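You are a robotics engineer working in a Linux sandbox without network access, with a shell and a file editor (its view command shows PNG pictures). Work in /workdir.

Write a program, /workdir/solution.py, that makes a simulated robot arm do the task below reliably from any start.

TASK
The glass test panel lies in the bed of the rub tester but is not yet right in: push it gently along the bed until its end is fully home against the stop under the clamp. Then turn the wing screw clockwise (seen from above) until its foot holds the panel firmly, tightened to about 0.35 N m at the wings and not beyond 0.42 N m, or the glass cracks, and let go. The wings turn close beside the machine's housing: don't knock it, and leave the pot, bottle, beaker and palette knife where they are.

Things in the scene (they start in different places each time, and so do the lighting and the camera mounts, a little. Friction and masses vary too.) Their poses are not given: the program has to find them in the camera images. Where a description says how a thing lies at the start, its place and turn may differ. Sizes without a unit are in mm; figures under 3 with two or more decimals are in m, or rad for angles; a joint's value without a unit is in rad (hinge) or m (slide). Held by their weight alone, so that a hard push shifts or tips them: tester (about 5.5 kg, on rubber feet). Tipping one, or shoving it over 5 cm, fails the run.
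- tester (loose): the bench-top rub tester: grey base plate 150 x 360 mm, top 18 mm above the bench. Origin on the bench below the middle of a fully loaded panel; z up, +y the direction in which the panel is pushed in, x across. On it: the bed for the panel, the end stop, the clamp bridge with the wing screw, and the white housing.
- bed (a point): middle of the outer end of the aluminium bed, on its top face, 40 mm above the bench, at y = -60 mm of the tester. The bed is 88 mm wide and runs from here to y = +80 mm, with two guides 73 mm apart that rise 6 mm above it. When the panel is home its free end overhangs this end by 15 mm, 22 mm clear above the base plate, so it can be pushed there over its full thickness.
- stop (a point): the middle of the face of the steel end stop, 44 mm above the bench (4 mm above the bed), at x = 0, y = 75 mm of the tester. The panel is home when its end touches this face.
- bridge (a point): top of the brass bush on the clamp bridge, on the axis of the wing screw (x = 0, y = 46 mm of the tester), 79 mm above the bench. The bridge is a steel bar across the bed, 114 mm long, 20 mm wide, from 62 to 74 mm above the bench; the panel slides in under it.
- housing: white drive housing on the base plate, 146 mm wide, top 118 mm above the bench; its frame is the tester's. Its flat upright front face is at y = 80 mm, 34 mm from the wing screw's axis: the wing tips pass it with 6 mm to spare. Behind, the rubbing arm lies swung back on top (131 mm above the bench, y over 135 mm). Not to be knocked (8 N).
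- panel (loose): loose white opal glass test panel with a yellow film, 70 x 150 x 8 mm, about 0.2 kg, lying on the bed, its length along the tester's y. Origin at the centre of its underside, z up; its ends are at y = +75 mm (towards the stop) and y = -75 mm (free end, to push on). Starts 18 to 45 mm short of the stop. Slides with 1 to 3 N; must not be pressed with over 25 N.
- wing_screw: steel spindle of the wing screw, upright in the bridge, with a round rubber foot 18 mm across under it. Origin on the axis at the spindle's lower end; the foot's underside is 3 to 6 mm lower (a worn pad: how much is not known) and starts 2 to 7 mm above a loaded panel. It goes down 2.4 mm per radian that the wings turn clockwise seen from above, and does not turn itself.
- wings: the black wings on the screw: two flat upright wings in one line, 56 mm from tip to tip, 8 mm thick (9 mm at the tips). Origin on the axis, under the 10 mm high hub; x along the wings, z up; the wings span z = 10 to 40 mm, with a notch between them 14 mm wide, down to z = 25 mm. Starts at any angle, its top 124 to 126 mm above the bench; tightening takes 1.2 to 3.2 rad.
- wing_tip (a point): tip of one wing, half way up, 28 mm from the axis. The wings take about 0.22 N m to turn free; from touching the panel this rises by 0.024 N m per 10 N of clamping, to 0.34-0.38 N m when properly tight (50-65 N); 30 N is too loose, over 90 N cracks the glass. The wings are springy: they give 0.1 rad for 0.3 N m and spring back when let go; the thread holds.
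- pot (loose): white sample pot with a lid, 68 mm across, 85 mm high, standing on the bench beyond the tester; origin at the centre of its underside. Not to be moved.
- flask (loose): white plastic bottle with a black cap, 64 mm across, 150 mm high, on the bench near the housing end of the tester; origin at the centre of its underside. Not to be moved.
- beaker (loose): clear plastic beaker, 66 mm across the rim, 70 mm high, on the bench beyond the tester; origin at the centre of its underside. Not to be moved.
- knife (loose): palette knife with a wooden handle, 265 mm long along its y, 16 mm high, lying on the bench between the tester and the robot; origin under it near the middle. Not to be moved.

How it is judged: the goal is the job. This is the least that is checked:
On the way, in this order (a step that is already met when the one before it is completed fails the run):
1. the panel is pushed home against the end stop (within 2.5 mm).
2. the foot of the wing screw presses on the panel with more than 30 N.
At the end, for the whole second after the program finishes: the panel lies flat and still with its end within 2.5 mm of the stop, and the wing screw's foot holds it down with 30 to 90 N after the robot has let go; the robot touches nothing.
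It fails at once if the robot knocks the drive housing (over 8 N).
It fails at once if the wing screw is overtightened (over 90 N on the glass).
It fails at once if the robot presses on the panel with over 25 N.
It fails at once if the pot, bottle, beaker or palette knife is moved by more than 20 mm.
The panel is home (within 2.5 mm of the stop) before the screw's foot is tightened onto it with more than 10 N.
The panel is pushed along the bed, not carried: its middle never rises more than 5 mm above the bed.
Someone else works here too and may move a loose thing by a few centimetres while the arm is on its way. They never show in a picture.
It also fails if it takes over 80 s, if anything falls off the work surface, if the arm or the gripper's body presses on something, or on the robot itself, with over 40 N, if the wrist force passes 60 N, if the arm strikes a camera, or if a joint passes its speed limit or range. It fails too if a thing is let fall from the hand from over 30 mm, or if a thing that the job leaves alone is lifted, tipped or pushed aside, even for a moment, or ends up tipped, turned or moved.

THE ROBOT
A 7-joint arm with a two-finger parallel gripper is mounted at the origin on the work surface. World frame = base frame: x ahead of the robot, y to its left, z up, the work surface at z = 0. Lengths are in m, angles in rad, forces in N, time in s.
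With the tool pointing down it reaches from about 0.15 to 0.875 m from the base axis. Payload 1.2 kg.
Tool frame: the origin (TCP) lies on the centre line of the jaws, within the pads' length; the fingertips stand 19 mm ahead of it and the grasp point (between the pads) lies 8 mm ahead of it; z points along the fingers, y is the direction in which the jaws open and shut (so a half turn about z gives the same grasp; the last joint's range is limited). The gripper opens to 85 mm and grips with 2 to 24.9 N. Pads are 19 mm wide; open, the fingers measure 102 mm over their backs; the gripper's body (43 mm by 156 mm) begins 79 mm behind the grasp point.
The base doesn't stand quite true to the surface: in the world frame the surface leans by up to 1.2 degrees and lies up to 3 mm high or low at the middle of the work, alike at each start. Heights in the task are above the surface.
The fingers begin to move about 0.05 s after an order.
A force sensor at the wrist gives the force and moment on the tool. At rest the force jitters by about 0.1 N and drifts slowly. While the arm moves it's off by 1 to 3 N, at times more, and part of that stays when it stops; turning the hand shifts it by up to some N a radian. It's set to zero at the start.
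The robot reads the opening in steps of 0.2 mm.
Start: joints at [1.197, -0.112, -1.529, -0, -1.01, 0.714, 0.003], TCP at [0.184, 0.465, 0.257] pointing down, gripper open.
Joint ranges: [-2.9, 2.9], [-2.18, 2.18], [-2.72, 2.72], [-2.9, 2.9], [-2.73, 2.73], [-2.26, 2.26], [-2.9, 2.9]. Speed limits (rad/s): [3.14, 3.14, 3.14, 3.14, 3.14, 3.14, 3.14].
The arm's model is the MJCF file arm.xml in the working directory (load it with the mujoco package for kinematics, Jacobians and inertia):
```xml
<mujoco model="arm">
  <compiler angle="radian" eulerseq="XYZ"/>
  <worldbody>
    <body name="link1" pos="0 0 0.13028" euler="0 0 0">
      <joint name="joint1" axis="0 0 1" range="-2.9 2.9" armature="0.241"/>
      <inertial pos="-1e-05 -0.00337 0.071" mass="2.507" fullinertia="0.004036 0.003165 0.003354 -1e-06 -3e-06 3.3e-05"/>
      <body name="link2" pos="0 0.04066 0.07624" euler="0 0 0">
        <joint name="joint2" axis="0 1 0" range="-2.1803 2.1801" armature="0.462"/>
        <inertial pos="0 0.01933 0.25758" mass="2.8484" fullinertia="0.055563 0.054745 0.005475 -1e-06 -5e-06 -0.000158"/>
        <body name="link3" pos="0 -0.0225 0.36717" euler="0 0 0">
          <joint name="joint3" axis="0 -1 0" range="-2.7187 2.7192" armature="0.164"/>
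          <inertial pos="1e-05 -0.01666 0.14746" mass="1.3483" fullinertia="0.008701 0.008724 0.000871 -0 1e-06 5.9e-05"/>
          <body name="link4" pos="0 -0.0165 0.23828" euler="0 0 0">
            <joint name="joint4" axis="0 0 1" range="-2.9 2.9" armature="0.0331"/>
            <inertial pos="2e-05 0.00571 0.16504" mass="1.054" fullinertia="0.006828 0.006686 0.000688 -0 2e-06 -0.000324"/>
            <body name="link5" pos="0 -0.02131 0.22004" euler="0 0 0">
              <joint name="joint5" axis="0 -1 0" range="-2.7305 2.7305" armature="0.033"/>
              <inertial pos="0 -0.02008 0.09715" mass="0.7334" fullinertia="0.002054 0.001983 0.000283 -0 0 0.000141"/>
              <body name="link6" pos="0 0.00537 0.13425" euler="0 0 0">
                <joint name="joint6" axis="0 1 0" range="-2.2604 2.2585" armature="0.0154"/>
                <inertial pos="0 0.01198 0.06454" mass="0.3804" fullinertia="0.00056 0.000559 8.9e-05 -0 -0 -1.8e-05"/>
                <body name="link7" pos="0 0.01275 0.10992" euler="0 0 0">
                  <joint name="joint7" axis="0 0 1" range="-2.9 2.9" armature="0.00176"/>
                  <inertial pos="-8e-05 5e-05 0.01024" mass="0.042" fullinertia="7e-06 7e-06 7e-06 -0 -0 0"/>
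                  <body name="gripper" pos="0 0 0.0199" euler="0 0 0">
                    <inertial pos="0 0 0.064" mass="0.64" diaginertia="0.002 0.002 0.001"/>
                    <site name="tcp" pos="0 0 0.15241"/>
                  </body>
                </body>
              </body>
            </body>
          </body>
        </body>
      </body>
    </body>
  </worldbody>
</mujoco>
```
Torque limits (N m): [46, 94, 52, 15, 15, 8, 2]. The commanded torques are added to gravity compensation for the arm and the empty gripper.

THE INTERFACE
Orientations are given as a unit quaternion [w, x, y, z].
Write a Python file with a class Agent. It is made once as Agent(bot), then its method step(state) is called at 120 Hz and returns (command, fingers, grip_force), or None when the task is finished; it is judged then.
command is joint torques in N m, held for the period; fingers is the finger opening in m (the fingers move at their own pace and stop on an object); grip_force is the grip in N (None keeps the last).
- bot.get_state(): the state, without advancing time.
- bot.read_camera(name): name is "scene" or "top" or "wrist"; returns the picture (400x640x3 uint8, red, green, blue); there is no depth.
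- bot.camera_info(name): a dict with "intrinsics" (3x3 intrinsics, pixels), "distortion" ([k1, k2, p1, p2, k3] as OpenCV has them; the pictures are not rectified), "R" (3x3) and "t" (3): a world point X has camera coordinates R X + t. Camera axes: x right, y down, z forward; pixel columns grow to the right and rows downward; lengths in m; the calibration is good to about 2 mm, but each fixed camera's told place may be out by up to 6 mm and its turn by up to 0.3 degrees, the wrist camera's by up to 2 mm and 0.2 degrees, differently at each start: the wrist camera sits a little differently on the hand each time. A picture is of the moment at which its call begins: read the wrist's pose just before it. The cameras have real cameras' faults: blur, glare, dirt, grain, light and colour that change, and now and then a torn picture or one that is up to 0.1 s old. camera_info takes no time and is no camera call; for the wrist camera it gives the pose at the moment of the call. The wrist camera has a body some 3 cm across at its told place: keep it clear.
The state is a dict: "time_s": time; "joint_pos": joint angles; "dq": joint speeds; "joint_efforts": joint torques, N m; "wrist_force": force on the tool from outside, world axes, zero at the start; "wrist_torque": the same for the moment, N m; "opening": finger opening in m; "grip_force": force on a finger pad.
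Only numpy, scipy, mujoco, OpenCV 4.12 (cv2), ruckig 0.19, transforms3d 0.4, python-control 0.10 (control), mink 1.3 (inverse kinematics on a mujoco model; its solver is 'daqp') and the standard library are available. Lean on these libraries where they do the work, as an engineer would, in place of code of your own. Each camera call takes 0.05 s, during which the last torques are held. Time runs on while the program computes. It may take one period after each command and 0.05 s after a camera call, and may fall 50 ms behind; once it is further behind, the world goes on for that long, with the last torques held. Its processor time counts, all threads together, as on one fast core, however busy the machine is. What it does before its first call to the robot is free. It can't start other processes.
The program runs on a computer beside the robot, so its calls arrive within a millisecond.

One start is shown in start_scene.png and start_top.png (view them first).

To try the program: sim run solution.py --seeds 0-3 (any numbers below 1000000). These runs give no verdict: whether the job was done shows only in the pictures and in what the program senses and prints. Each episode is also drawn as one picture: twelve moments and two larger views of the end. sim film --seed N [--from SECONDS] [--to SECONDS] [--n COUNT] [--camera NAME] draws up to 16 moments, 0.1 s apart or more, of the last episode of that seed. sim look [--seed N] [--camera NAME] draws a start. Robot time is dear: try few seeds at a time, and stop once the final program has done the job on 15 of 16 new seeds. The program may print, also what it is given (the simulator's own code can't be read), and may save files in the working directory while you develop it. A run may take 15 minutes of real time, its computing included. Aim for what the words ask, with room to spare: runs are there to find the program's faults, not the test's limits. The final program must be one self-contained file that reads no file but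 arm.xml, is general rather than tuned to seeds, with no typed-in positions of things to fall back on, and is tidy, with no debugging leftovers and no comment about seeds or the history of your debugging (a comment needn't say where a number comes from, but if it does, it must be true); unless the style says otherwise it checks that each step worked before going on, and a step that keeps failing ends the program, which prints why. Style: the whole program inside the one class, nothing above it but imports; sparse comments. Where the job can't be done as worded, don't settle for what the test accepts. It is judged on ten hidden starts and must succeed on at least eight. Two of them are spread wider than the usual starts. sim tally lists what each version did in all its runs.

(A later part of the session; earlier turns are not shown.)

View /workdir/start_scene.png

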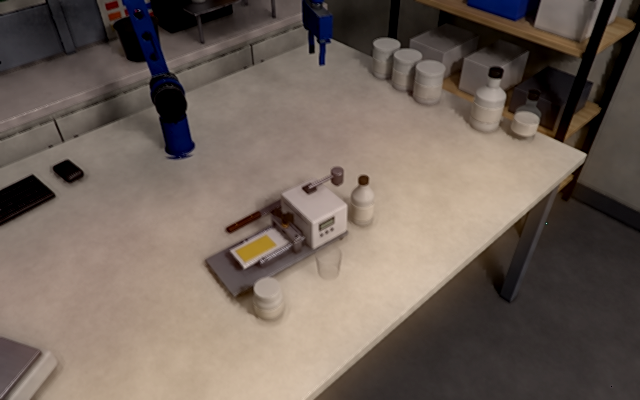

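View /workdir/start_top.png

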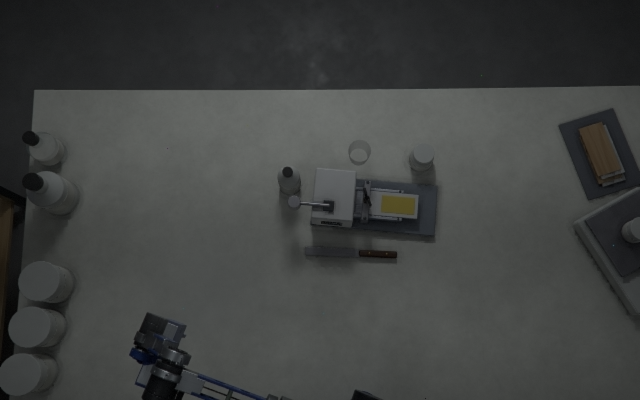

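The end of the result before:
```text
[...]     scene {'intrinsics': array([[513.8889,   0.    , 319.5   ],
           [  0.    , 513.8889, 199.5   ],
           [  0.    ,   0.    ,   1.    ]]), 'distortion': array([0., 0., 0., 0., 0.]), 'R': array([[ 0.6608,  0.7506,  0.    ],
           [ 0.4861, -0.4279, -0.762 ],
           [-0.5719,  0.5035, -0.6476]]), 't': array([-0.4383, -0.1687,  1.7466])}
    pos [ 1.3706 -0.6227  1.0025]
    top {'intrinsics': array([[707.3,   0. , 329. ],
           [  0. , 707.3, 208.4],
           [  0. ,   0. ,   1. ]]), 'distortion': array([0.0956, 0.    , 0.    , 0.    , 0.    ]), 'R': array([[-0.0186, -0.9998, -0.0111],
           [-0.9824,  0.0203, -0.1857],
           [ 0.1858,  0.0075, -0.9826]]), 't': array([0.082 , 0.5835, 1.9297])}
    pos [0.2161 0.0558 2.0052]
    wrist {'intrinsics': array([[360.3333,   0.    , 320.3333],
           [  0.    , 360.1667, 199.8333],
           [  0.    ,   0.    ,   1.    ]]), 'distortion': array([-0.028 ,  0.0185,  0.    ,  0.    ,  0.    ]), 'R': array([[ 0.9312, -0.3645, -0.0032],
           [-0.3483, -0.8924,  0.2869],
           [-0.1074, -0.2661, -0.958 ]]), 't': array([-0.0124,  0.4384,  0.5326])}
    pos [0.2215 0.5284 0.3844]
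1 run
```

```bash
cd /workdir; ls pics; for s in 1 2 3 4 5 6; do sim look --seed $s --camera top; done; ls . pics
```

View /workdir/pics/p_wrist.png

```text
p_scene.png
p_top.png
p_wrist.png
picture: /workdir/pics/look_1.png
picture: /workdir/pics/look_2.png
picture: /workdir/pics/look_3.png
picture: /workdir/pics/look_4.png
picture: /workdir/pics/look_5.png
picture: /workdir/pics/look_6.png
.:
arm.xml
pics
probe.py
start_scene.png
start_top.png

pics:
look_1.png
look_2.png
look_3.png
look_4.png
look_5.png
look_6.png
p_scene.png
p_top.png
p_wrist.png
```

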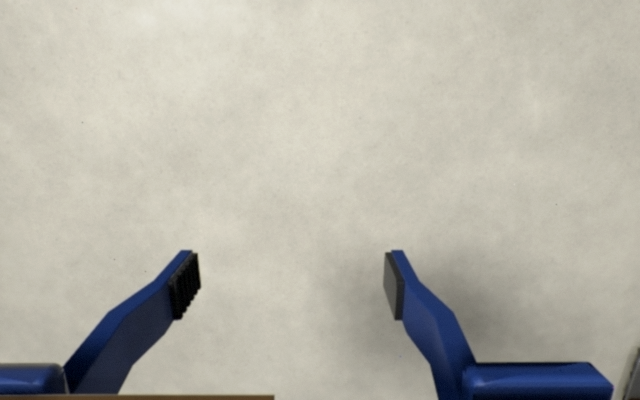

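```bash
cd /workdir; for s in 7 8 9 10 11 12; do sim look --seed $s --camera top >/dev/null; done; python -c "
import cv2,numpy as np
I=[cv2.imread(f'pics/look_{s}.png') for s in range(1,13)];print(I[0].shape)
I=[cv2.resize(i,(640,400)) for i in I]
cv2.imwrite('pics/m.png',np.vstack([np.hstack(I[k:k+3]) for k in (0,3,6,9)]))"
```

View /workdir/pics/m.png

```text
(400, 640, 3)
```

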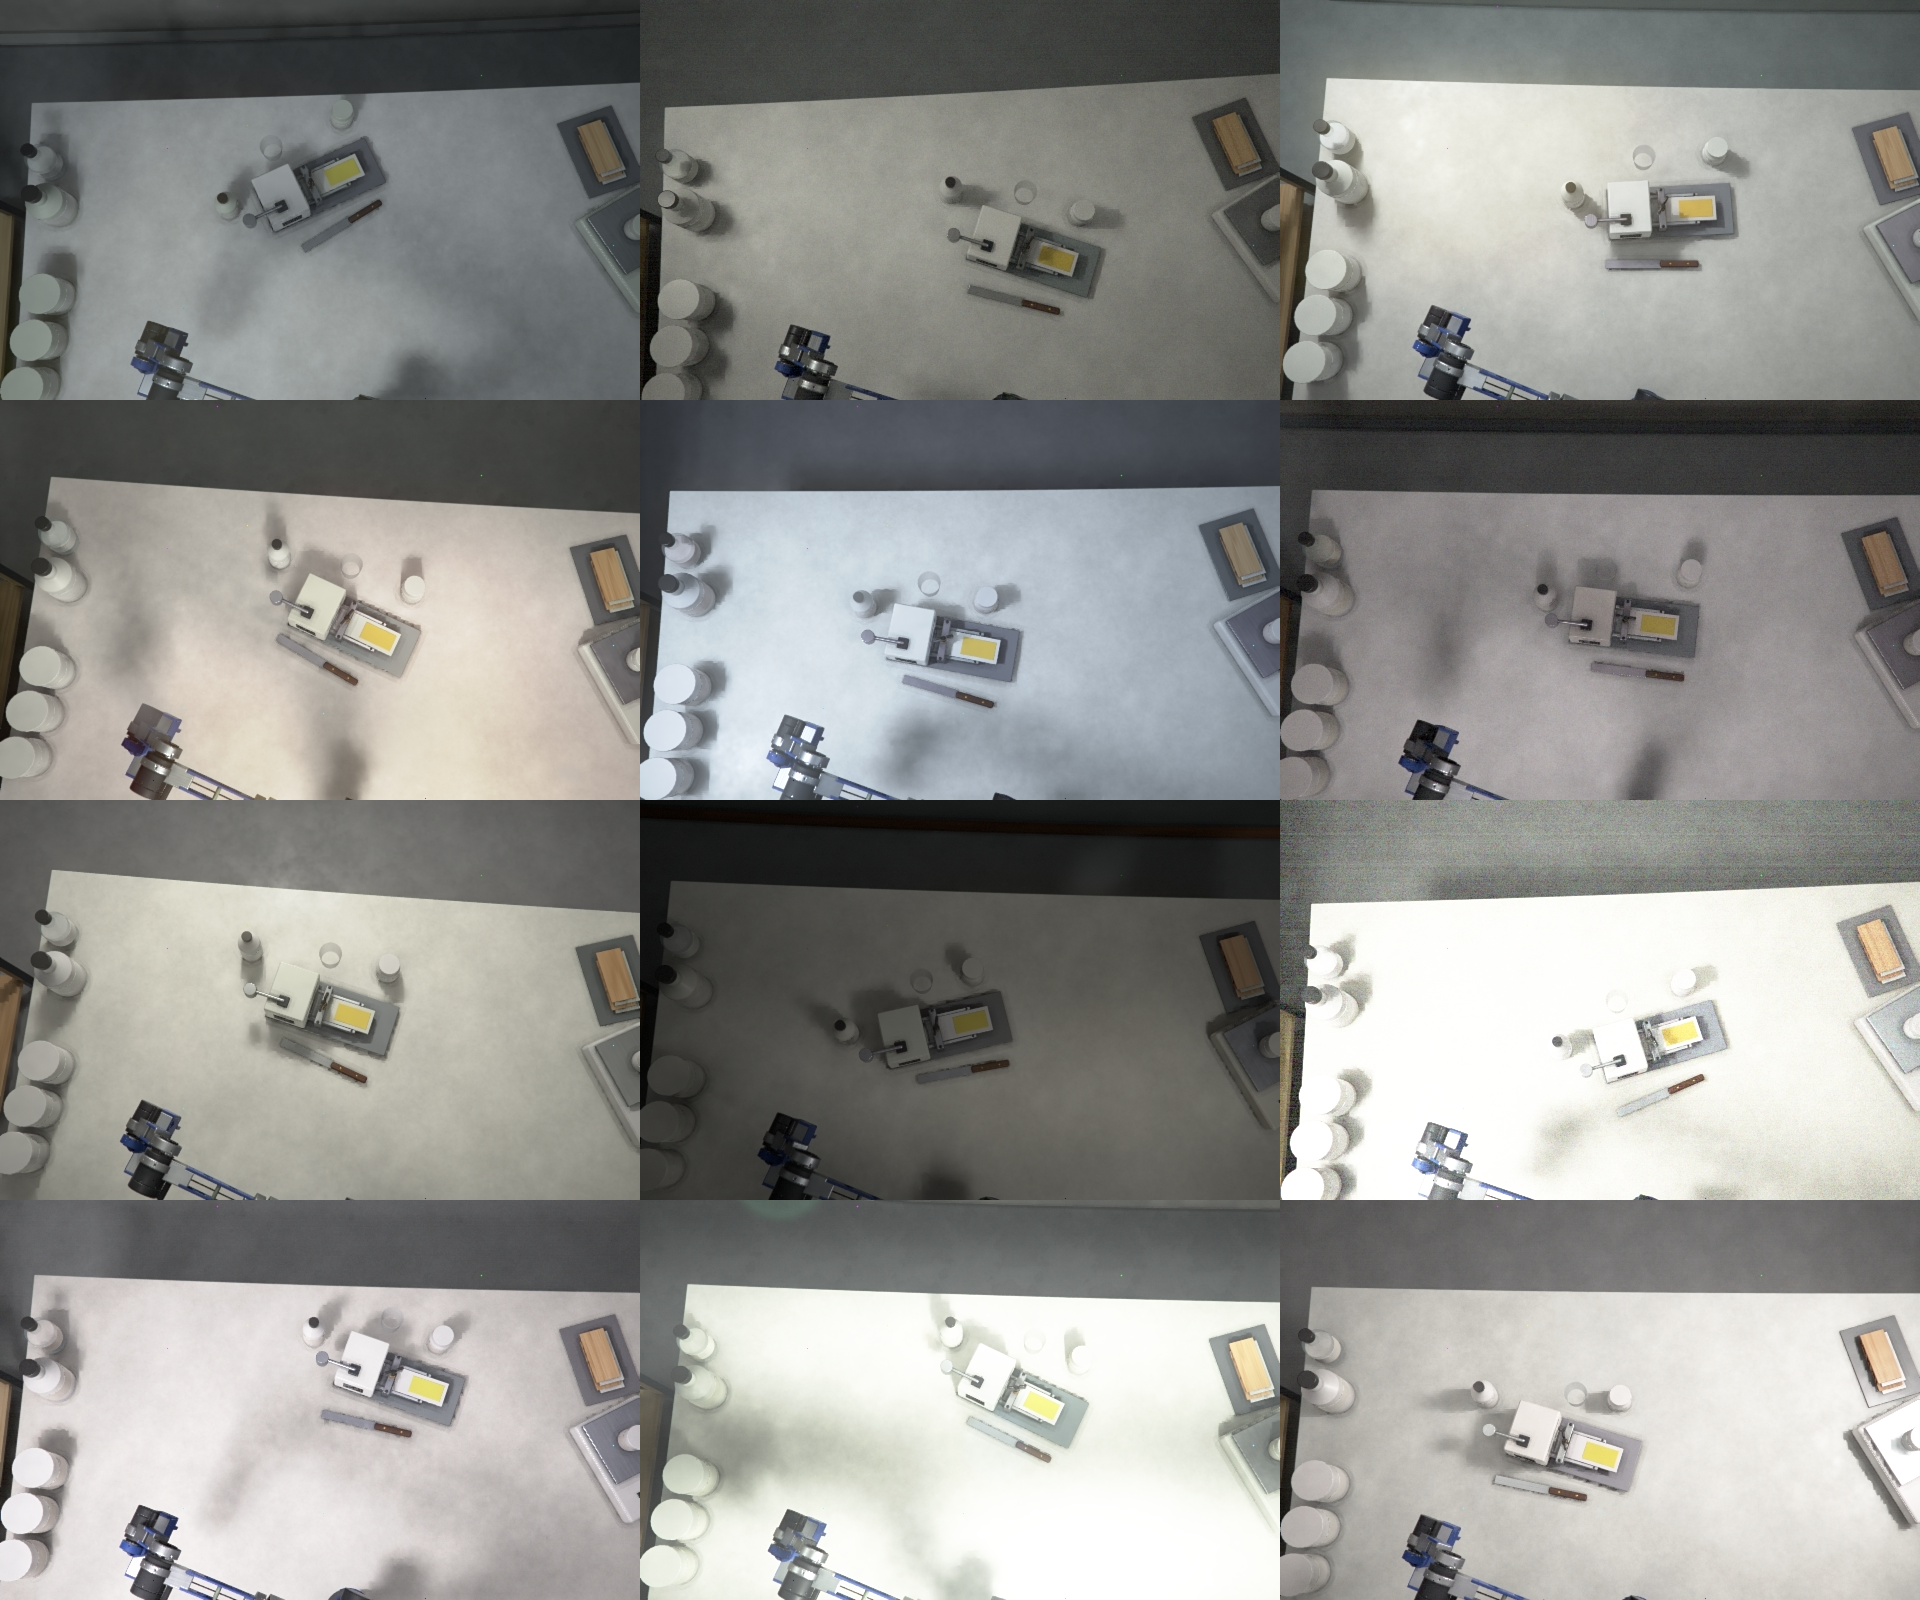

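```bash
cd /workdir; mkdir -p d; cat > ex1.py <<'E'
import numpy as np, cv2, mujoco, mink, pickle, time, os
from ruckig import Ruckig, InputParameter, Trajectory
from scipy.spatial.transform import Rotation
class Agent:
    DT=1/120
    def __init__(s,bot):
        s.bot=bot
        s.m=mujoco.MjModel.from_xml_path('arm.xml'); s.m.opt.gravity[:]=0; s.d=mujoco.MjData(s.m)
        s.cfg=mink.Configuration(s.m)
        s.task=mink.FrameTask('tcp','site',1.0,0.3); s.post=mink.PostureTask(s.m,1e-3)
        s.st=bot.get_state(); s.q=s.st['joint_pos'].copy(); s.v=np.zeros(7); s.a=np.zeros(7); s.I=np.zeros(7)
        s.q0=s.q.copy(); s.f=0.085; s.log=[]; s.pics=[]; s.g=s.run()
    def fk(s,q):
        s.d.qpos[:]=q; mujoco.mj_kinematics(s.m,s.d); return s.d.site_xpos[0].copy(), s.d.site_xmat[0].reshape(3,3).copy()
    def ik(s,p,R,q):
        s.cfg.update(q); s.task.set_target(mink.SE3.from_rotation_and_translation(mink.SO3.from_matrix(R),p))
        for i in range(30):
            s.post.set_target(s.cfg.q)
            v=mink.solve_ik(s.cfg,[s.task,s.post],1.0,'daqp',1e-4); v*=min(1,0.3/max(abs(v).max(),1e-9)); s.cfg.integrate_inplace(v,1.0)
        return s.cfg.q.copy()
    def move(s,q,vm=1.2):
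        i=InputParameter(7); i.current_position=s.q; i.target_position=q; i.max_velocity=[vm]*7; i.max_acceleration=[3]*7; i.max_jerk=[15]*7
        T=Trajectory(7); Ruckig(7).calculate(i,T); t0=s.st['time_s']
        while True:
            t=s.st['time_s']-t0; s.q,s.v,s.a=map(np.array,T.at_time(min(t,T.duration))); yield
            if t>T.duration: break
    def wait(s,T):
        t0=s.st['time_s']
        while s.st['time_s']-t0<T: yield
    def snap(s,n):
        i=s.bot.camera_info(n); q=s.bot.get_state()['joint_pos']; im=s.bot.read_camera(n); s.pics.append((n,i,im,q,s.fk(q))); return i,im
    def run(s):
        yield
        s.snap('scene'); yield
        i,im=s.snap('top'); yield
        f=cv2.GaussianBlur(im,(0,0),2).astype(float); f/=np.median(f[120:300,150:500].reshape(-1,3),0)
        y=(np.minimum(f[...,0],f[...,1])-f[...,2])/(f.sum(2)/3+.2); y[:,530:]=0; y[:,:100]=0
        v,u=np.nonzero(y>.6*y.max()); r=i['R'].T@np.linalg.solve(i['intrinsics'],[u.mean(),v.mean(),1]); c=-i['R'].T@i['t']; P=c+r*(.048-c[2])/r[2]
        ev=np.linalg.eigh(np.cov(u,v))[1][:,1]; ey=i['R'].T@[ev[0],ev[1],0]; ey[2]=0; ey/=np.linalg.norm(ey); ey*=np.sign(ey[1]); ex=np.cross(ey,[0,0,1])
        p0,R0=s.fk(s.q); print(P,ey,R0)
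        w=s.bot.camera_info('wrist'); print('cam in tool',R0.T@(-w['R'].T@w['t']-p0),R0.T@w['R'].T)
        az=np.arctan2(P[1],P[0]); yaw=np.arctan2(ex[1],ex[0])
        for dy,z,dyaw in [(.05,.25,0),(.08,.17,0),(.08,.17,np.pi/2),(.08,.17,-np.pi/2)]:
            R=Rotation.from_euler('z',yaw+dyaw-s.q0[0]).as_matrix()@R0
            g=s.q0.copy(); g[0]=az; g[6]=-(yaw+dyaw-az)
            p=P+dy*ey; p[2]=z
            q=s.ik(p,R,g); print(q.round(2))
            yield from s.move(q); yield from s.wait(.6); s.snap('wrist'); yield
        q=q.copy(); q[6]-=3; yield from s.move(q,.6); yield from s.wait(.5)
        s.f=0; yield from s.wait(1); s.snap('wrist'); yield
        pickle.dump((s.log,s.pics),open(f'd/e1_{len(os.listdir("d"))}_{int(P[0]*1e3)}.pk','wb'))
    def step(s,st):
        s.st=st
        try: next(s.g)
        except StopIteration: return None
        d=s.d; d.qpos[:]=st['joint_pos']; d.qvel[:]=s.v; mujoco.mj_forward(s.m,d); M=np.zeros((7,7)); mujoco.mj_fullM(s.m,d,M) if 0 else None
        for k in range(7): mujoco.mj_mulM(s.m,d,M[k],np.eye(7)[k])
        e=s.q-st['joint_pos']; s.I+=e*s.DT
        tau=M@(s.a+900*(e+4*s.I)+45*(s.v-st['dq']))+d.qfrc_bias
        s.log.append(dict(st,qr=s.q.copy(),vr=s.v.copy(),tau=tau,ff=M@s.a+d.qfrc_bias))
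        return tau,s.f,20
E
sim run ex1.py --seeds 1-2; ls d
```

```text
seed 1: stopped at 2.33 s: joint 5 passed its speed limit (2.33 s)
  peaks (forces smoothed over 0.04 s; joint_speed as a share of its limit): {'wrist_N': 26.02, 'joint_speed': 1.15}
  printed:
    [0.68869504 0.04950168 0.048     ] [-0.37097352  0.92864345  0.        ] [[-0.36557518 -0.93074944 -0.00776386]
     [-0.93067997  0.36564585 -0.0117432 ]
     [ 0.0137688   0.00293265 -0.9999009 ]]
    cam in tool [-0.0742802  -0.01392073 -0.13234686] [[-9.06295265e-04  9.61649368e-01  2.74280281e-01]
     [-9.99999587e-01 -8.51099036e-04 -3.20241908e-04]
     [-7.45207455e-05 -2.74280457e-01  9.61649741e-01]]
    [ 0.14  0.35 -1.08 -0.   -0.85  0.88 -0.23]
    [ 0.19  0.35 -1.23  0.   -0.82  0.77 -0.19]
seed 2: ran (18.72 s, 0.06 s of it while the program computed)
  peaks (forces smoothed over 0.04 s; joint_speed as a share of its limit): {'wrist_N': 3.36, 'joint_speed': 0.46}
  printed:
    [ 0.43563091 -0.16305137  0.048     ] [0.37283781 0.92789653 0.        ] [[-0.36556646 -0.93075274 -0.0077782 ]
     [-0.93068318  0.36563736 -0.0117531 ]
     [ 0.01378323  0.0029425  -0.99990068]]
    cam in tool [-0.07428407 -0.01393375 -0.1323451 ] [[-8.97115455e-04  9.61653135e-01  2.74267102e-01]
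     [-9.99999594e-01 -8.39546765e-04 -3.27280637e-04]
     [-8.44703920e-05 -2.74267285e-01  9.61653498e-01]]
    [-0.25 -0.18 -1.6   0.   -1.04  0.69  0.13]
    [-0.19 -0.15 -1.73  0.01 -0.99  0.58  0.2 ]
    [-0.17 -0.15 -1.73 -0.01 -0.99  0.58 -1.36]
    [-0.2  -0.16 -1.74  0.01 -0.99  0.57  1.76]
seed 1 drawn, picture: /workdir/pics/film_3_1.png
seed 2 drawn, picture: /workdir/pics/film_3_2.png
2 run
e1_0_435.pk
```

```bash
cd /workdir; python -c "import matplotlib; print(matplotlib.__version__)"; cat > pl.py <<'E'
import numpy as np, cv2
def plot(fn,t,rows,W=1500,H=170):
    out=[]
    cols=[(0,0,220),(0,150,0),(220,0,0),(0,150,200),(200,0,200),(180,180,0),(0,0,0)]
    for name,y in rows:
        y=np.asarray(y).reshape(len(t),-1); im=np.full((H,W,3),255,np.uint8); lo,hi=y.min(),y.max()+1e-9
        X=lambda t_:70+(t_-t[0])/(t[-1]-t[0])*(W-80); Y=lambda v:H-10-(v-lo)/(hi-lo)*(H-20)
        for s in range(int(t[0])+1,int(t[-1])+1):
            cv2.line(im,(int(X(s)),0),(int(X(s)),H),(230,230,230)); cv2.putText(im,str(s),(int(X(s)),H-2),0,.35,(90,90,90))
        for v in np.linspace(lo,hi,5):
            cv2.line(im,(70,int(Y(v))),(W,int(Y(v))),(230,230,230)); cv2.putText(im,'%.3g'%v,(2,int(Y(v))+4),0,.4,(0,0,0))
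        for k in range(y.shape[1]): cv2.polylines(im,[np.c_[X(t),Y(y[:,k])].astype(np.int32)],0,cols[k%7],1,cv2.LINE_AA)
        cv2.putText(im,name,(80,14),0,.5,(0,0,0)); im[-1]=0; out.append(im)
    cv2.imwrite(fn,np.vstack(out))
E
python -c "
import pickle,numpy as np,cv2
from pl import plot
L,P=pickle.load(open('d/e1_0_435.pk','rb'))
g=lambda k:np.array([l[k] for l in L]);t=g('time_s')
plot('pics/a.png',t,[('e',g('qr')-g('joint_pos')),('dq',g('dq')),('tau-ff',(g('tau')-g('ff'))[:,:3]),('tau-ff',(g('tau')-g('ff'))[:,3:]),('F',g('wrist_force')),('T',g('wrist_torque')),('Tz',g('wrist_torque')[:,2]),('op',g('opening'))])
I=[p[2][...,::-1] for p in P[1:]]
cv2.imwrite('pics/m.png',np.vstack([np.hstack(I[k:k+2]) for k in (0,2,4)]))
print(g('joint_pos')[-5:],g('dq')[-5:])
"
```

View /workdir/pics/a.png

View /workdir/pics/m.png

```text
3.11.2
[[-0.19891637 -0.16108013 -1.74052018  0.01299443 -0.98899917  0.56798338
  -1.24252091]
 [-0.19969226 -0.16105707 -1.74052869  0.01306185 -0.98897302  0.56796103
  -1.24241559]
 [-0.20038454 -0.16101858 -1.7405426   0.01308325 -0.98891253  0.56791852
  -1.24238128]
 [-0.20062519 -0.16103653 -1.7405386   0.01239048 -0.98886907  0.56785618
  -1.24195133]
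 [-0.20035876 -0.16102106 -1.74051707  0.01082964 -0.98879636  0.56784921
  -1.24106946]] [[ 1.54774978e-03 -1.25610337e-03 -2.32820280e-03  2.29595051e-03
   4.36262610e-04 -1.97850442e-03 -1.42782408e-03]
 [ 1.01495440e-02  1.38834054e-03 -2.25121146e-04  2.91756773e-04
  -1.90292227e-03  6.32747499e-04  2.47343988e-03]
 [ 3.19522241e-03  1.48463727e-03  1.53167610e-03  6.31170461e-03
  -1.70843510e-03  4.49434916e-04 -1.27340415e-03]
 [ 9.75877140e-04 -1.16412742e-03  3.13624421e-03  7.78499670e-04
   2.37984407e-04  5.28961877e-04  3.64858098e-05]
 [ 3.76235677e-03 -3.68797028e-03 -1.17920007e-03  1.55300984e-02
   1.00687132e-03  2.84613078e-04  7.58380928e-04]]
```

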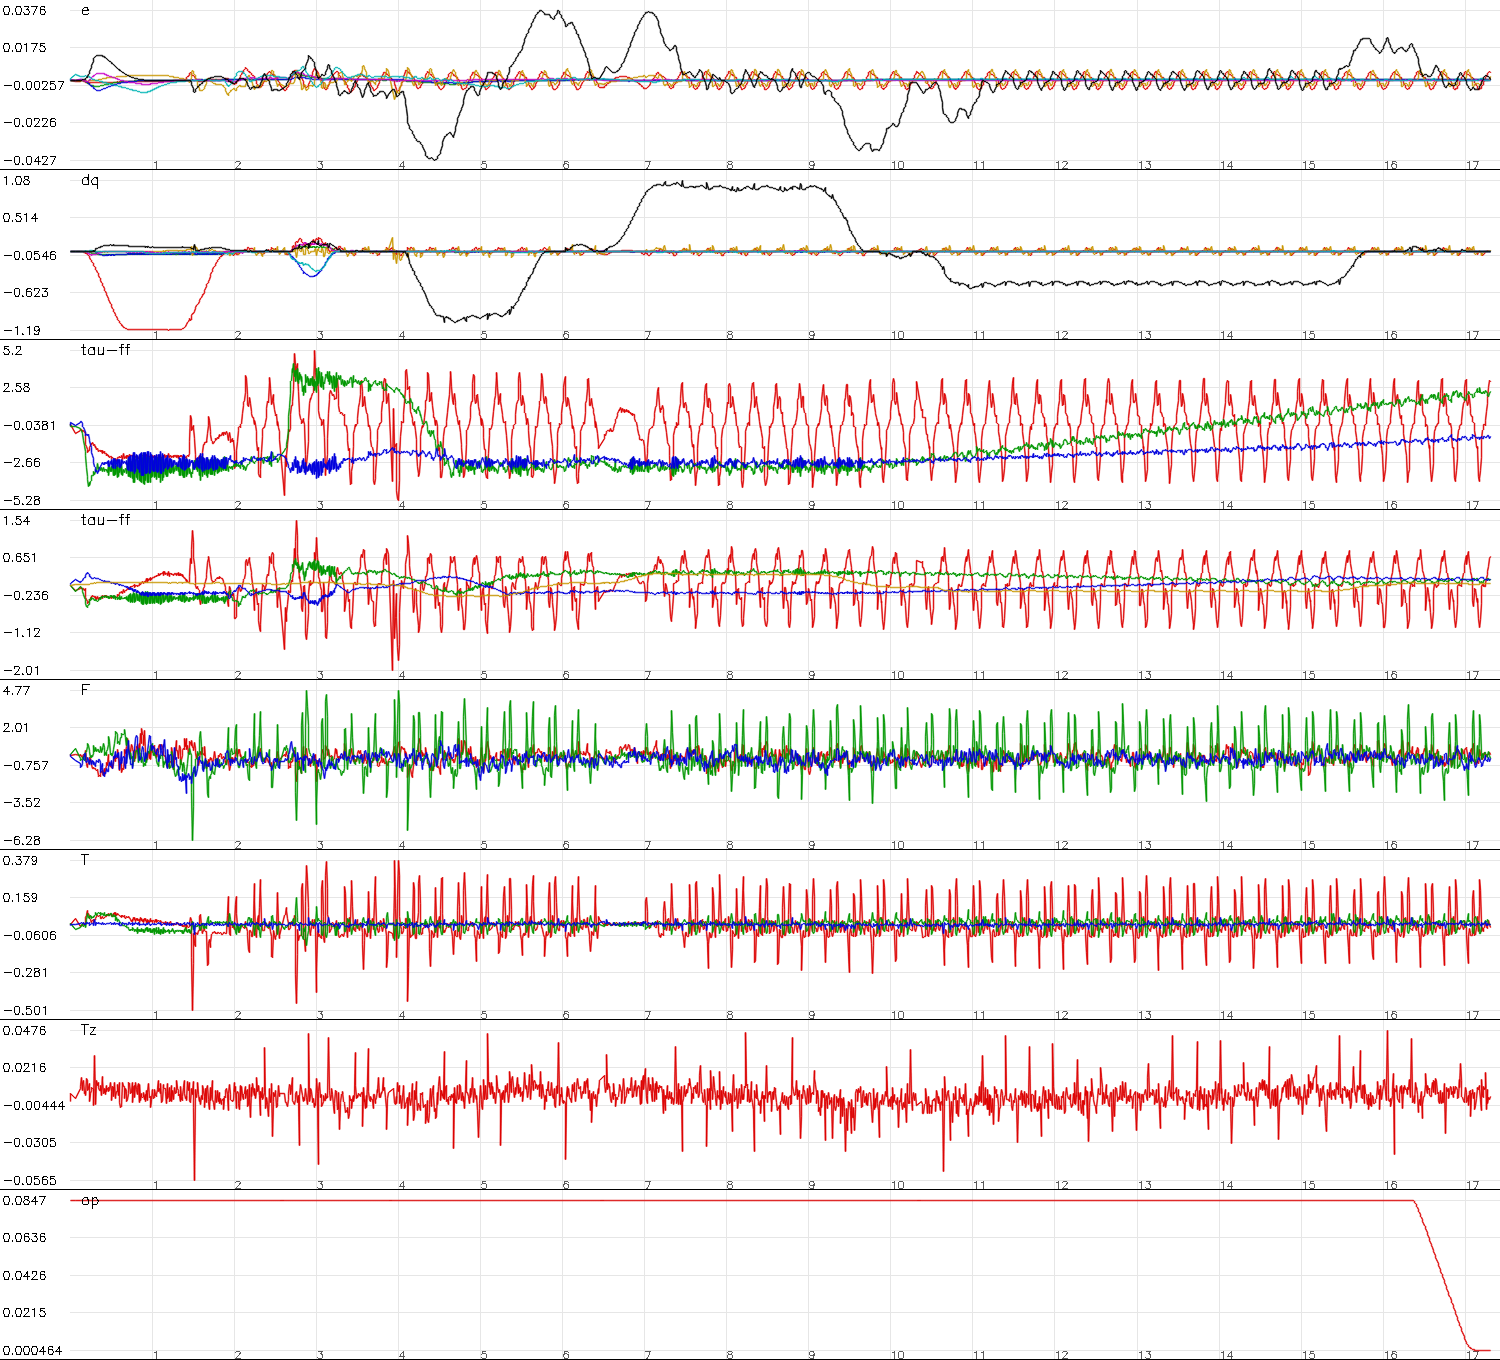

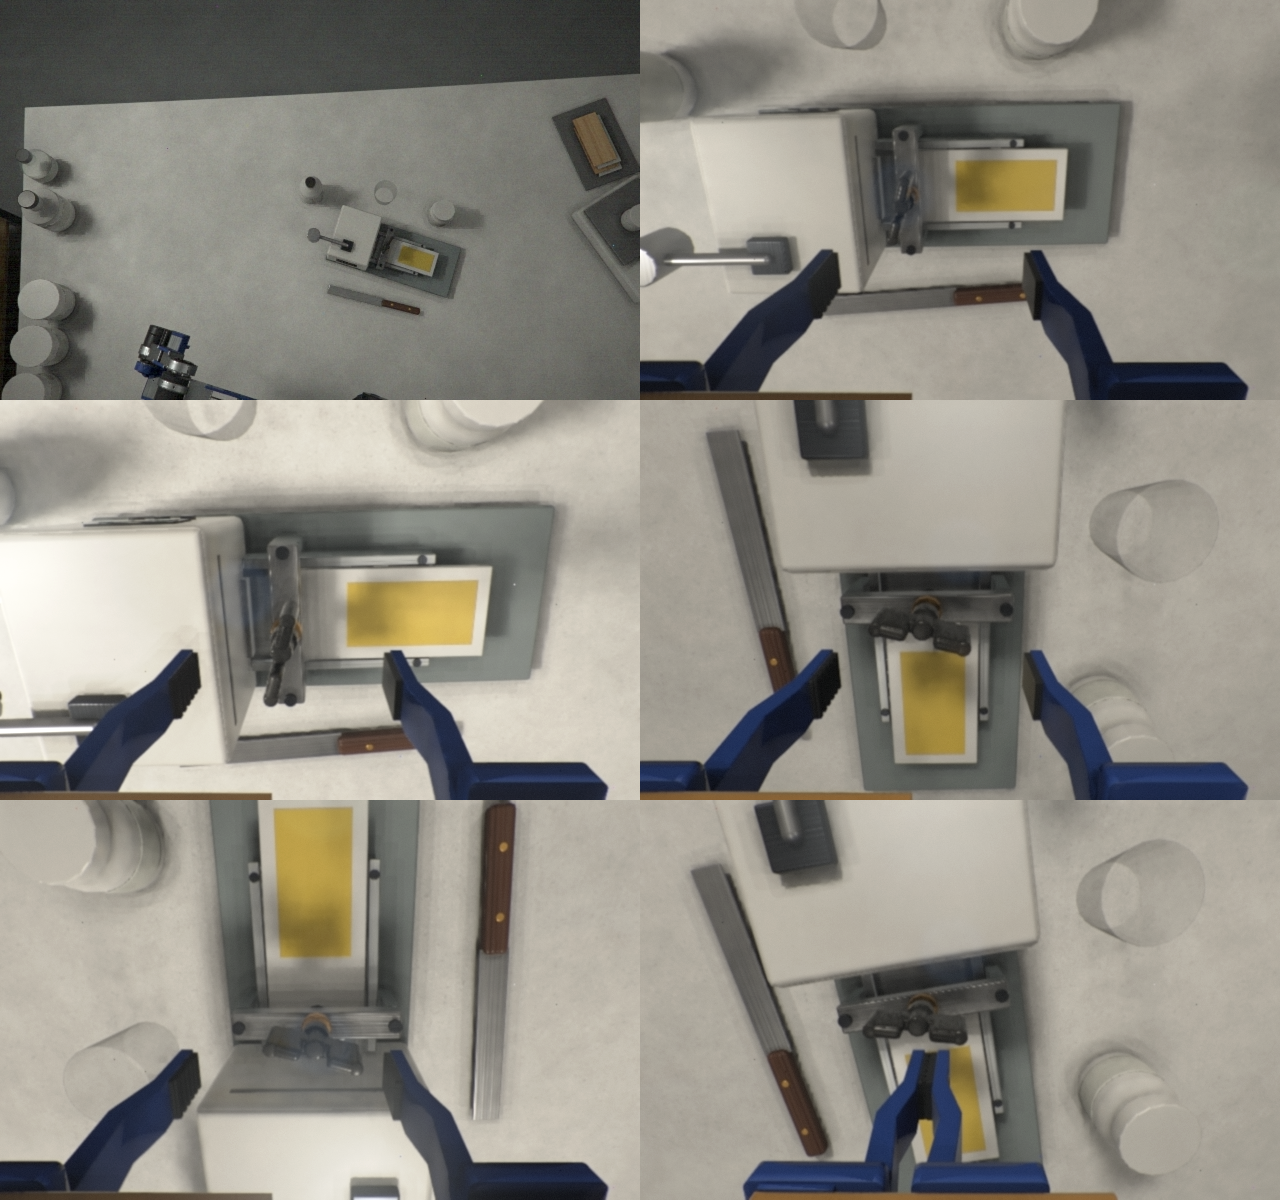

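```bash
cd /workdir; python -c "
import pickle,numpy as np,matplotlib.pyplot as plt
L,P=pickle.load(open('d/e1_0_435.pk','rb'))
g=lambda k:np.array([l[k] for l in L]);t=g('time_s');q=g('joint_pos');dq=g('dq')
f,a=plt.subplots(6,3,figsize=(18,13))
for c,(j,t0,t1) in enumerate([(0,12,12.8),(3,12,12.8),(2,.6,1.0)]):
  k=(t>t0)&(t<t1)
  a[0,c].plot(t[k],q[k,j]-q[k,j][0],'.-');a[0,c].plot(t[k],np.cumsum(dq[k,j])/120,'.-')
  a[1,c].plot(t[k],dq[k,j],'.-');a[1,c].plot(t[k],np.gradient(q[k,j])*120,'.-')
  a[2,c].plot(t[k],g('tau')[k,j]-g('tau')[k,j].mean(),'.-');a[2,c].plot(t[k],g('joint_efforts')[k,j]-g('joint_efforts')[k,j].mean(),'.-')
dt=np.r_[0,np.diff(t)]
for j in range(7):
  x=a[3+j//3,j%3];k=t<6;x.plot(t[k],(q[:,j]-q[0,j]-np.cumsum((dq[:,j]+np.roll(dq[:,j],1))/2*dt))[k]);x2=x.twinx();x2.plot(t[k],(g('tau')-g('ff'))[k,j],'r',lw=.5);x.set_title(j+1)
plt.tight_layout();plt.savefig('pics/a.png',dpi=90)
"
```

View /workdir/pics/a.png

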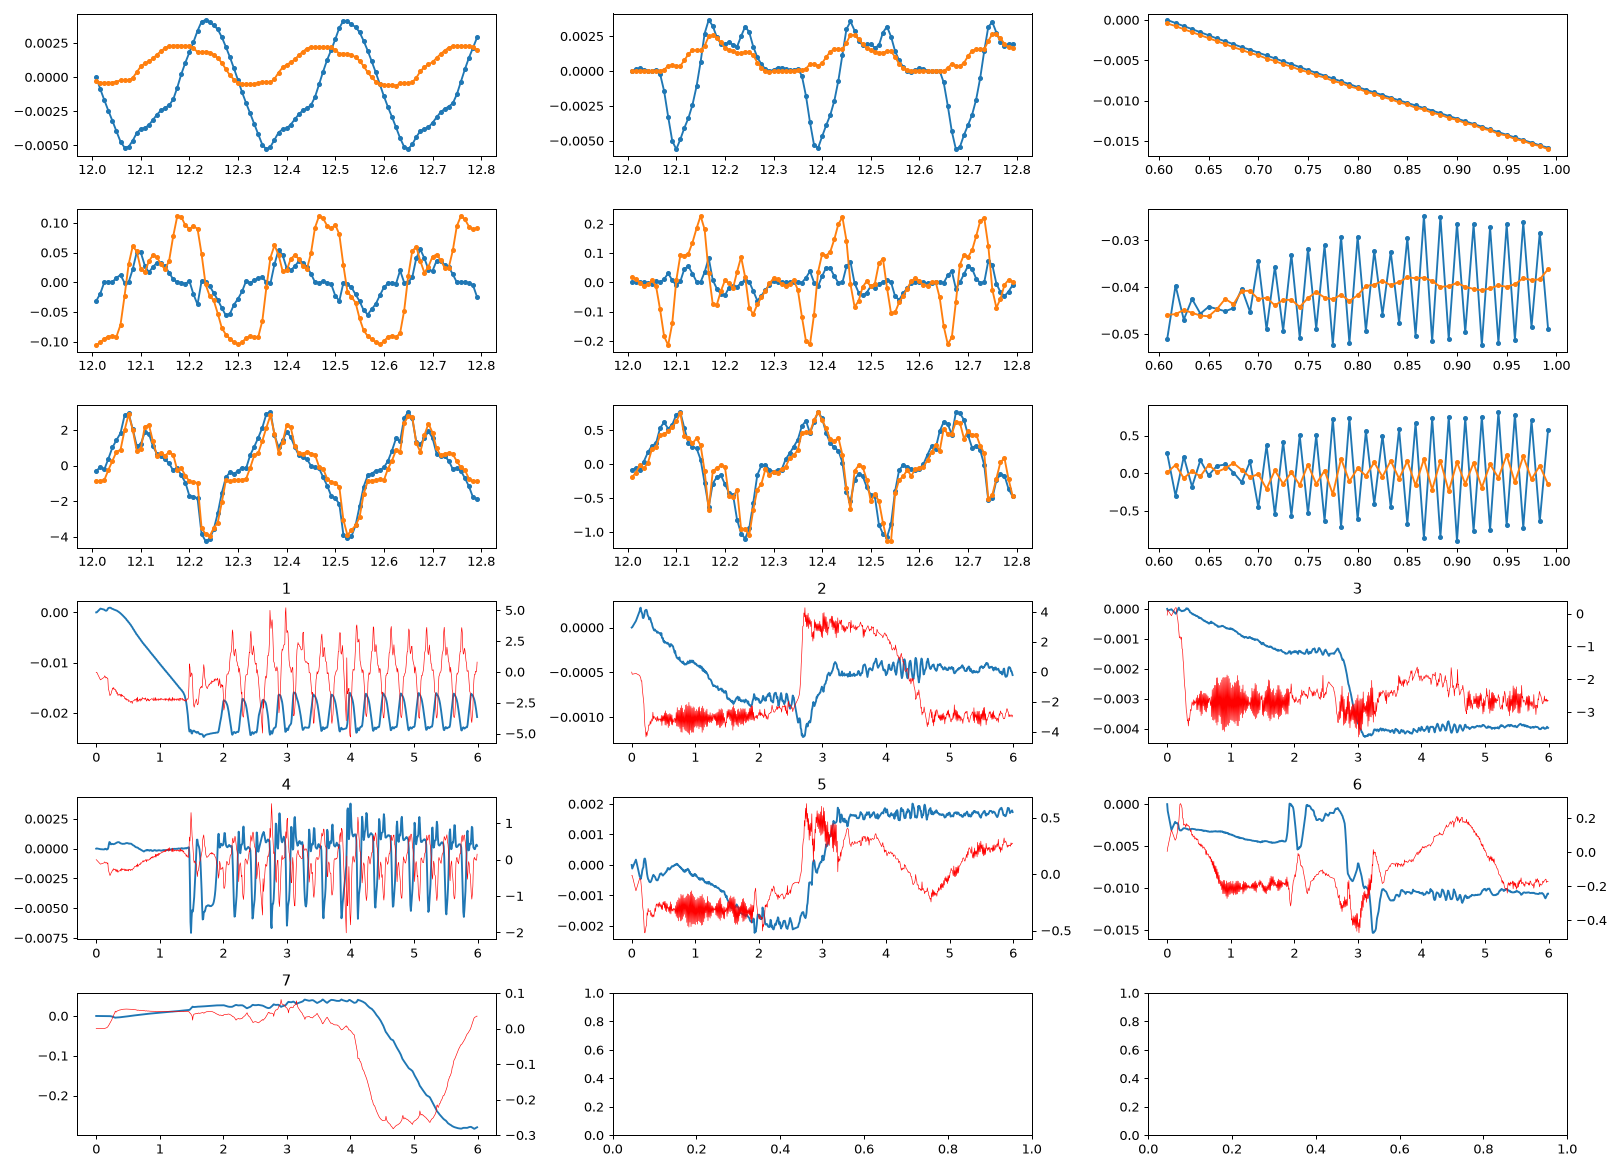

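```bash
cd /workdir; python -c "
import pickle,numpy as np,cv2
L,P=pickle.load(open('d/e1_0_435.pk','rb'))
I=[p[2][...,::-1] for p in P[2:]]
c=[I[1][120:320,190:390],I[2][130:330,830-640:1030-640],I[3][130:330,220:420],I[4][110:310,180:380]]
c=[cv2.resize(x,None,fx=4,fy=4,interpolation=cv2.INTER_CUBIC) for x in c]
cv2.imwrite('pics/m.png',np.vstack([np.hstack(c[:2]),np.hstack(c[2:])]))
for p in P[2:]:
  w=p[1];p0,R0=p[4];print(R0.T@(-w['R'].T@w['t']-p0),(R0.T@w['R'].T)[:,2])
"
```

View /workdir/pics/m.png

```text
[-0.07405767 -0.01426401 -0.13243363] [ 2.75569251e-01 -1.11481627e-04  9.61281216e-01]
[-0.07405408 -0.01428299 -0.13243455] [ 2.75581042e-01 -1.14621067e-04  9.61277835e-01]
[-0.0740557  -0.01427055 -0.13243152] [ 2.75596953e-01 -1.12729425e-04  9.61273274e-01]
[-0.07405336 -0.01426917 -0.1324312 ] [ 2.75584127e-01 -1.18611383e-04  9.61276950e-01]
[-0.0740576  -0.01426108 -0.13242687] [ 2.75581283e-01 -1.07418084e-04  9.61277767e-01]
```

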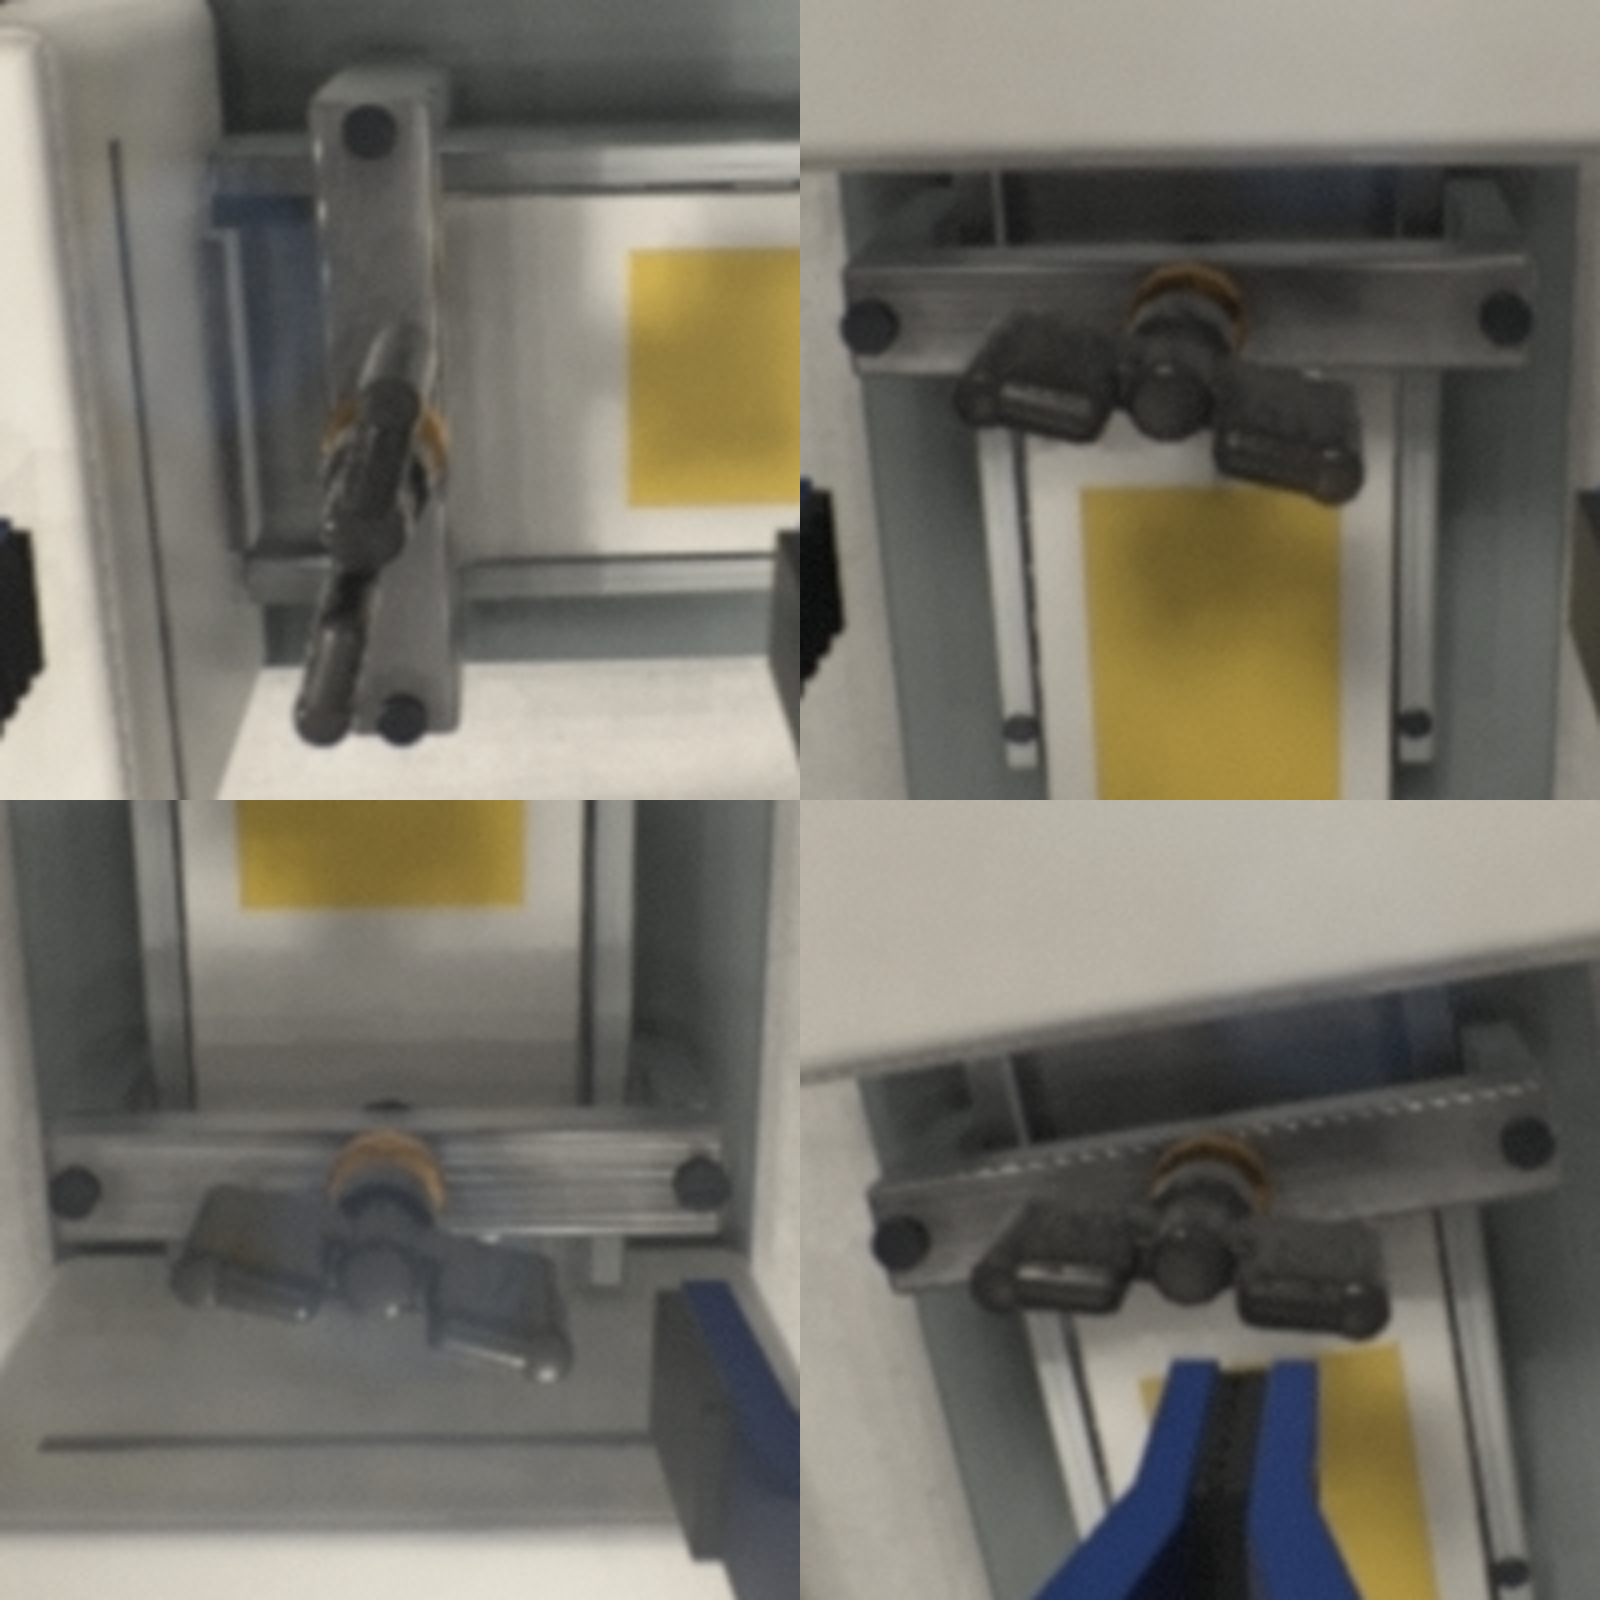

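```bash
cd /workdir; cat > tri.py <<'E'
import pickle,numpy as np,cv2
from scipy.optimize import least_squares
from scipy.spatial.transform import Rotation as Ro
np.set_printoptions(precision=2,suppress=True)
L,P=pickle.load(open('d/e1_0_435.pk','rb'));P=P[2:]
# bridge+x, bridge-x, guide+x, guide-x ; film corners (+x,+y),(-x,+y),(-x,-y),(+x,-y); panel corners +x,-x ; plate corners
O=[{0:(263,135),1:(271,248),2:(378,143),3:(375,225),4:(316,161),5:(316,211),6:(414,211),7:(417,160),8:(427,149),9:(422,219),10:(480,103),11:(466,242)},
{0:(282,152),1:(290,299),2:(429,160),3:(417,263),4:(347,182),5:(347,246),6:(472,244),7:(479,181),8:(492,166),9:(483,255),10:(553,106),11:(529,278)},
{0:(366,209),1:(207,211),2:(344,310),3:(245,312),4:(325,251),5:(260,252),6:(266,355),7:(325,354),8:(336,363),9:(255,364),10:(375,387),11:(224,388)},
{0:(238,228),1:(395,225),2:(255,77),3:(374,74),4:(280,157),5:(350,156),6:(353,8),7:(274,9)},
{0:(362,196),1:(205,221),2:(358,303),3:None}]
def blob(im,p,r):
    g=cv2.resize(cv2.cvtColor(im,cv2.COLOR_RGB2GRAY).astype(np.float32),None,fx=4,fy=4,interpolation=cv2.INTER_CUBIC);g=np.log(g+5)
    gx,gy=cv2.Sobel(g,5,1,0),cv2.Sobel(g,5,0,1);best=(-1,)
    a=np.linspace(0,2*np.pi,32,endpoint=False)
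    for rr in np.arange(2,8,.25):
      for du in np.arange(-2,2.1,.25):
        for dv in np.arange(-2,2.1,.25):
            u=np.round((p[0]+du+rr*np.cos(a))*4+1.5).astype(int);v=np.round((p[1]+dv+rr*np.sin(a))*4+1.5).astype(int)
            s=np.sqrt(np.maximum(gx[v,u]*np.cos(a)+gy[v,u]*np.sin(a),0)).mean()
            if s>best[0]:best=(s,p[0]+du,p[1]+dv,rr)
    return best[1:]
obs=[]
for v,o in enumerate(O):
    for k,p in o.items():
        if p is None: continue
        if k<4: b=blob(P[v][2],p,0);print(v,k,b);p=b[:2]
        elif k<10:
            im=P[v][2].astype(np.float32); g=(im[...,2]/(im[...,0]+1) if k<8 else im[...,1]/255).astype(np.float32)
            p=cv2.cornerSubPix(g,np.float32([[p]]),(4,4),(-1,-1),(3,30,.01))[0,0]
        obs.append((v,k,np.array(p)))
def res(x):
    X=x[6:].reshape(-1,3);r=[]
    for v,k,p in obs:
        i=P[v][1];c=Ro.from_rotvec(x[:3]).apply(i['R']@X[k]+i['t'])+x[3:6]
        r+=list(cv2.projectPoints(c[None],np.zeros(3),np.zeros(3),i['intrinsics'],i['distortion'])[0].ravel()-p)
    return np.r_[r,x[:3]/.002*.3,x[3:6]/.0012*.3]
s=least_squares(res,np.r_[np.zeros(6),np.tile([.45,-.1,.05],12)],loss='soft_l1',f_scale=.5);print(s.x[:6]*1e3,s.fun[:-6].std())
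X=s.x[6:].reshape(-1,3)*1e3;print(X)
ex=X[0]-X[1]+X[2]-X[3];ex/=np.linalg.norm(ex);ey=X[4]+X[5]-X[6]-X[7];ey-=ex*(ex@ey);ey/=np.linalg.norm(ey);R=np.c_[ex,ey,np.cross(ex,ey)];print(R*57.3)
Y=(X-(X[0]+X[1])/2)@R;Y[:,1]+=46;Y[:,2]+=48-Y[4:8,2].mean();print(Y)
E
python tri.py
```

```text
0 0 (np.float64(263.0), np.float64(135.25), np.float64(5.0))
0 1 (np.float64(270.5), np.float64(249.5), np.float64(4.75))
0 2 (np.float64(379.5), np.float64(141.75), np.float64(7.5))
0 3 (np.float64(373.0), np.float64(224.25), np.float64(4.25))
1 0 (np.float64(282.0), np.float64(152.5), np.float64(6.75))
1 1 (np.float64(290.25), np.float64(299.5), np.float64(6.25))
1 2 (np.float64(427.0), np.float64(162.0), np.float64(5.5))
1 3 (np.float64(416.5), np.float64(262.0), np.float64(4.25))
2 0 (np.float64(365.75), np.float64(209.5), np.float64(6.5))
2 1 (np.float64(207.0), np.float64(211.25), np.float64(7.0))
2 2 (np.float64(343.75), np.float64(310.5), np.float64(3.5))
2 3 (np.float64(245.0), np.float64(311.75), np.float64(4.0))
3 0 (np.float64(237.75), np.float64(227.5), np.float64(6.5))
3 1 (np.float64(395.0), np.float64(226.0), np.float64(7.0))
3 2 (np.float64(253.5), np.float64(77.0), np.float64(4.5))
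3 3 (np.float64(374.0), np.float64(74.0), np.float64(5.0))
4 0 (np.float64(361.5), np.float64(195.5), np.float64(6.5))
4 1 (np.float64(205.0), np.float64(220.25), np.float64(7.0))
4 2 (np.float64(358.5), np.float64(303.0), np.float64(3.0))
[1.5  2.13 1.   0.51 1.89 0.57] 0.8447540522278513
[[ 507.1   -98.39   78.91]
 [ 410.67  -61.02   80.13]
 [ 461.25 -184.31   48.06]
 [ 386.92 -154.6    50.15]
 [ 466.43 -128.27   53.82]
 [ 421.19 -110.01   52.54]
 [ 386.76 -196.83   51.94]
 [ 431.86 -214.77   50.96]
 [ 437.92 -227.14   50.98]
 [ 374.06 -201.72   51.95]
 [ 453.65 -294.84   19.33]
 [ 314.75 -243.76   17.71]]
[[ 53.32  20.96   0.57]
 [-20.95  53.32  -1.37]
 [ -1.03   1.07  57.28]]
[[  51.71   46.24   73.86]
 [ -51.71   45.76   73.23]
 [  41.    -51.05   44.62]
 [ -39.06  -50.56   45.25]
 [  25.24    3.1    49.08]
 [ -23.51    3.51   46.92]
 [ -23.81  -89.88   48.05]
 [  24.74  -90.09   47.95]
 [  34.9   -99.39   48.33]
 [ -33.84  -99.08   48.06]
 [  74.85 -157.21   18.47]
 [ -73.05 -160.53   14.24]]
```

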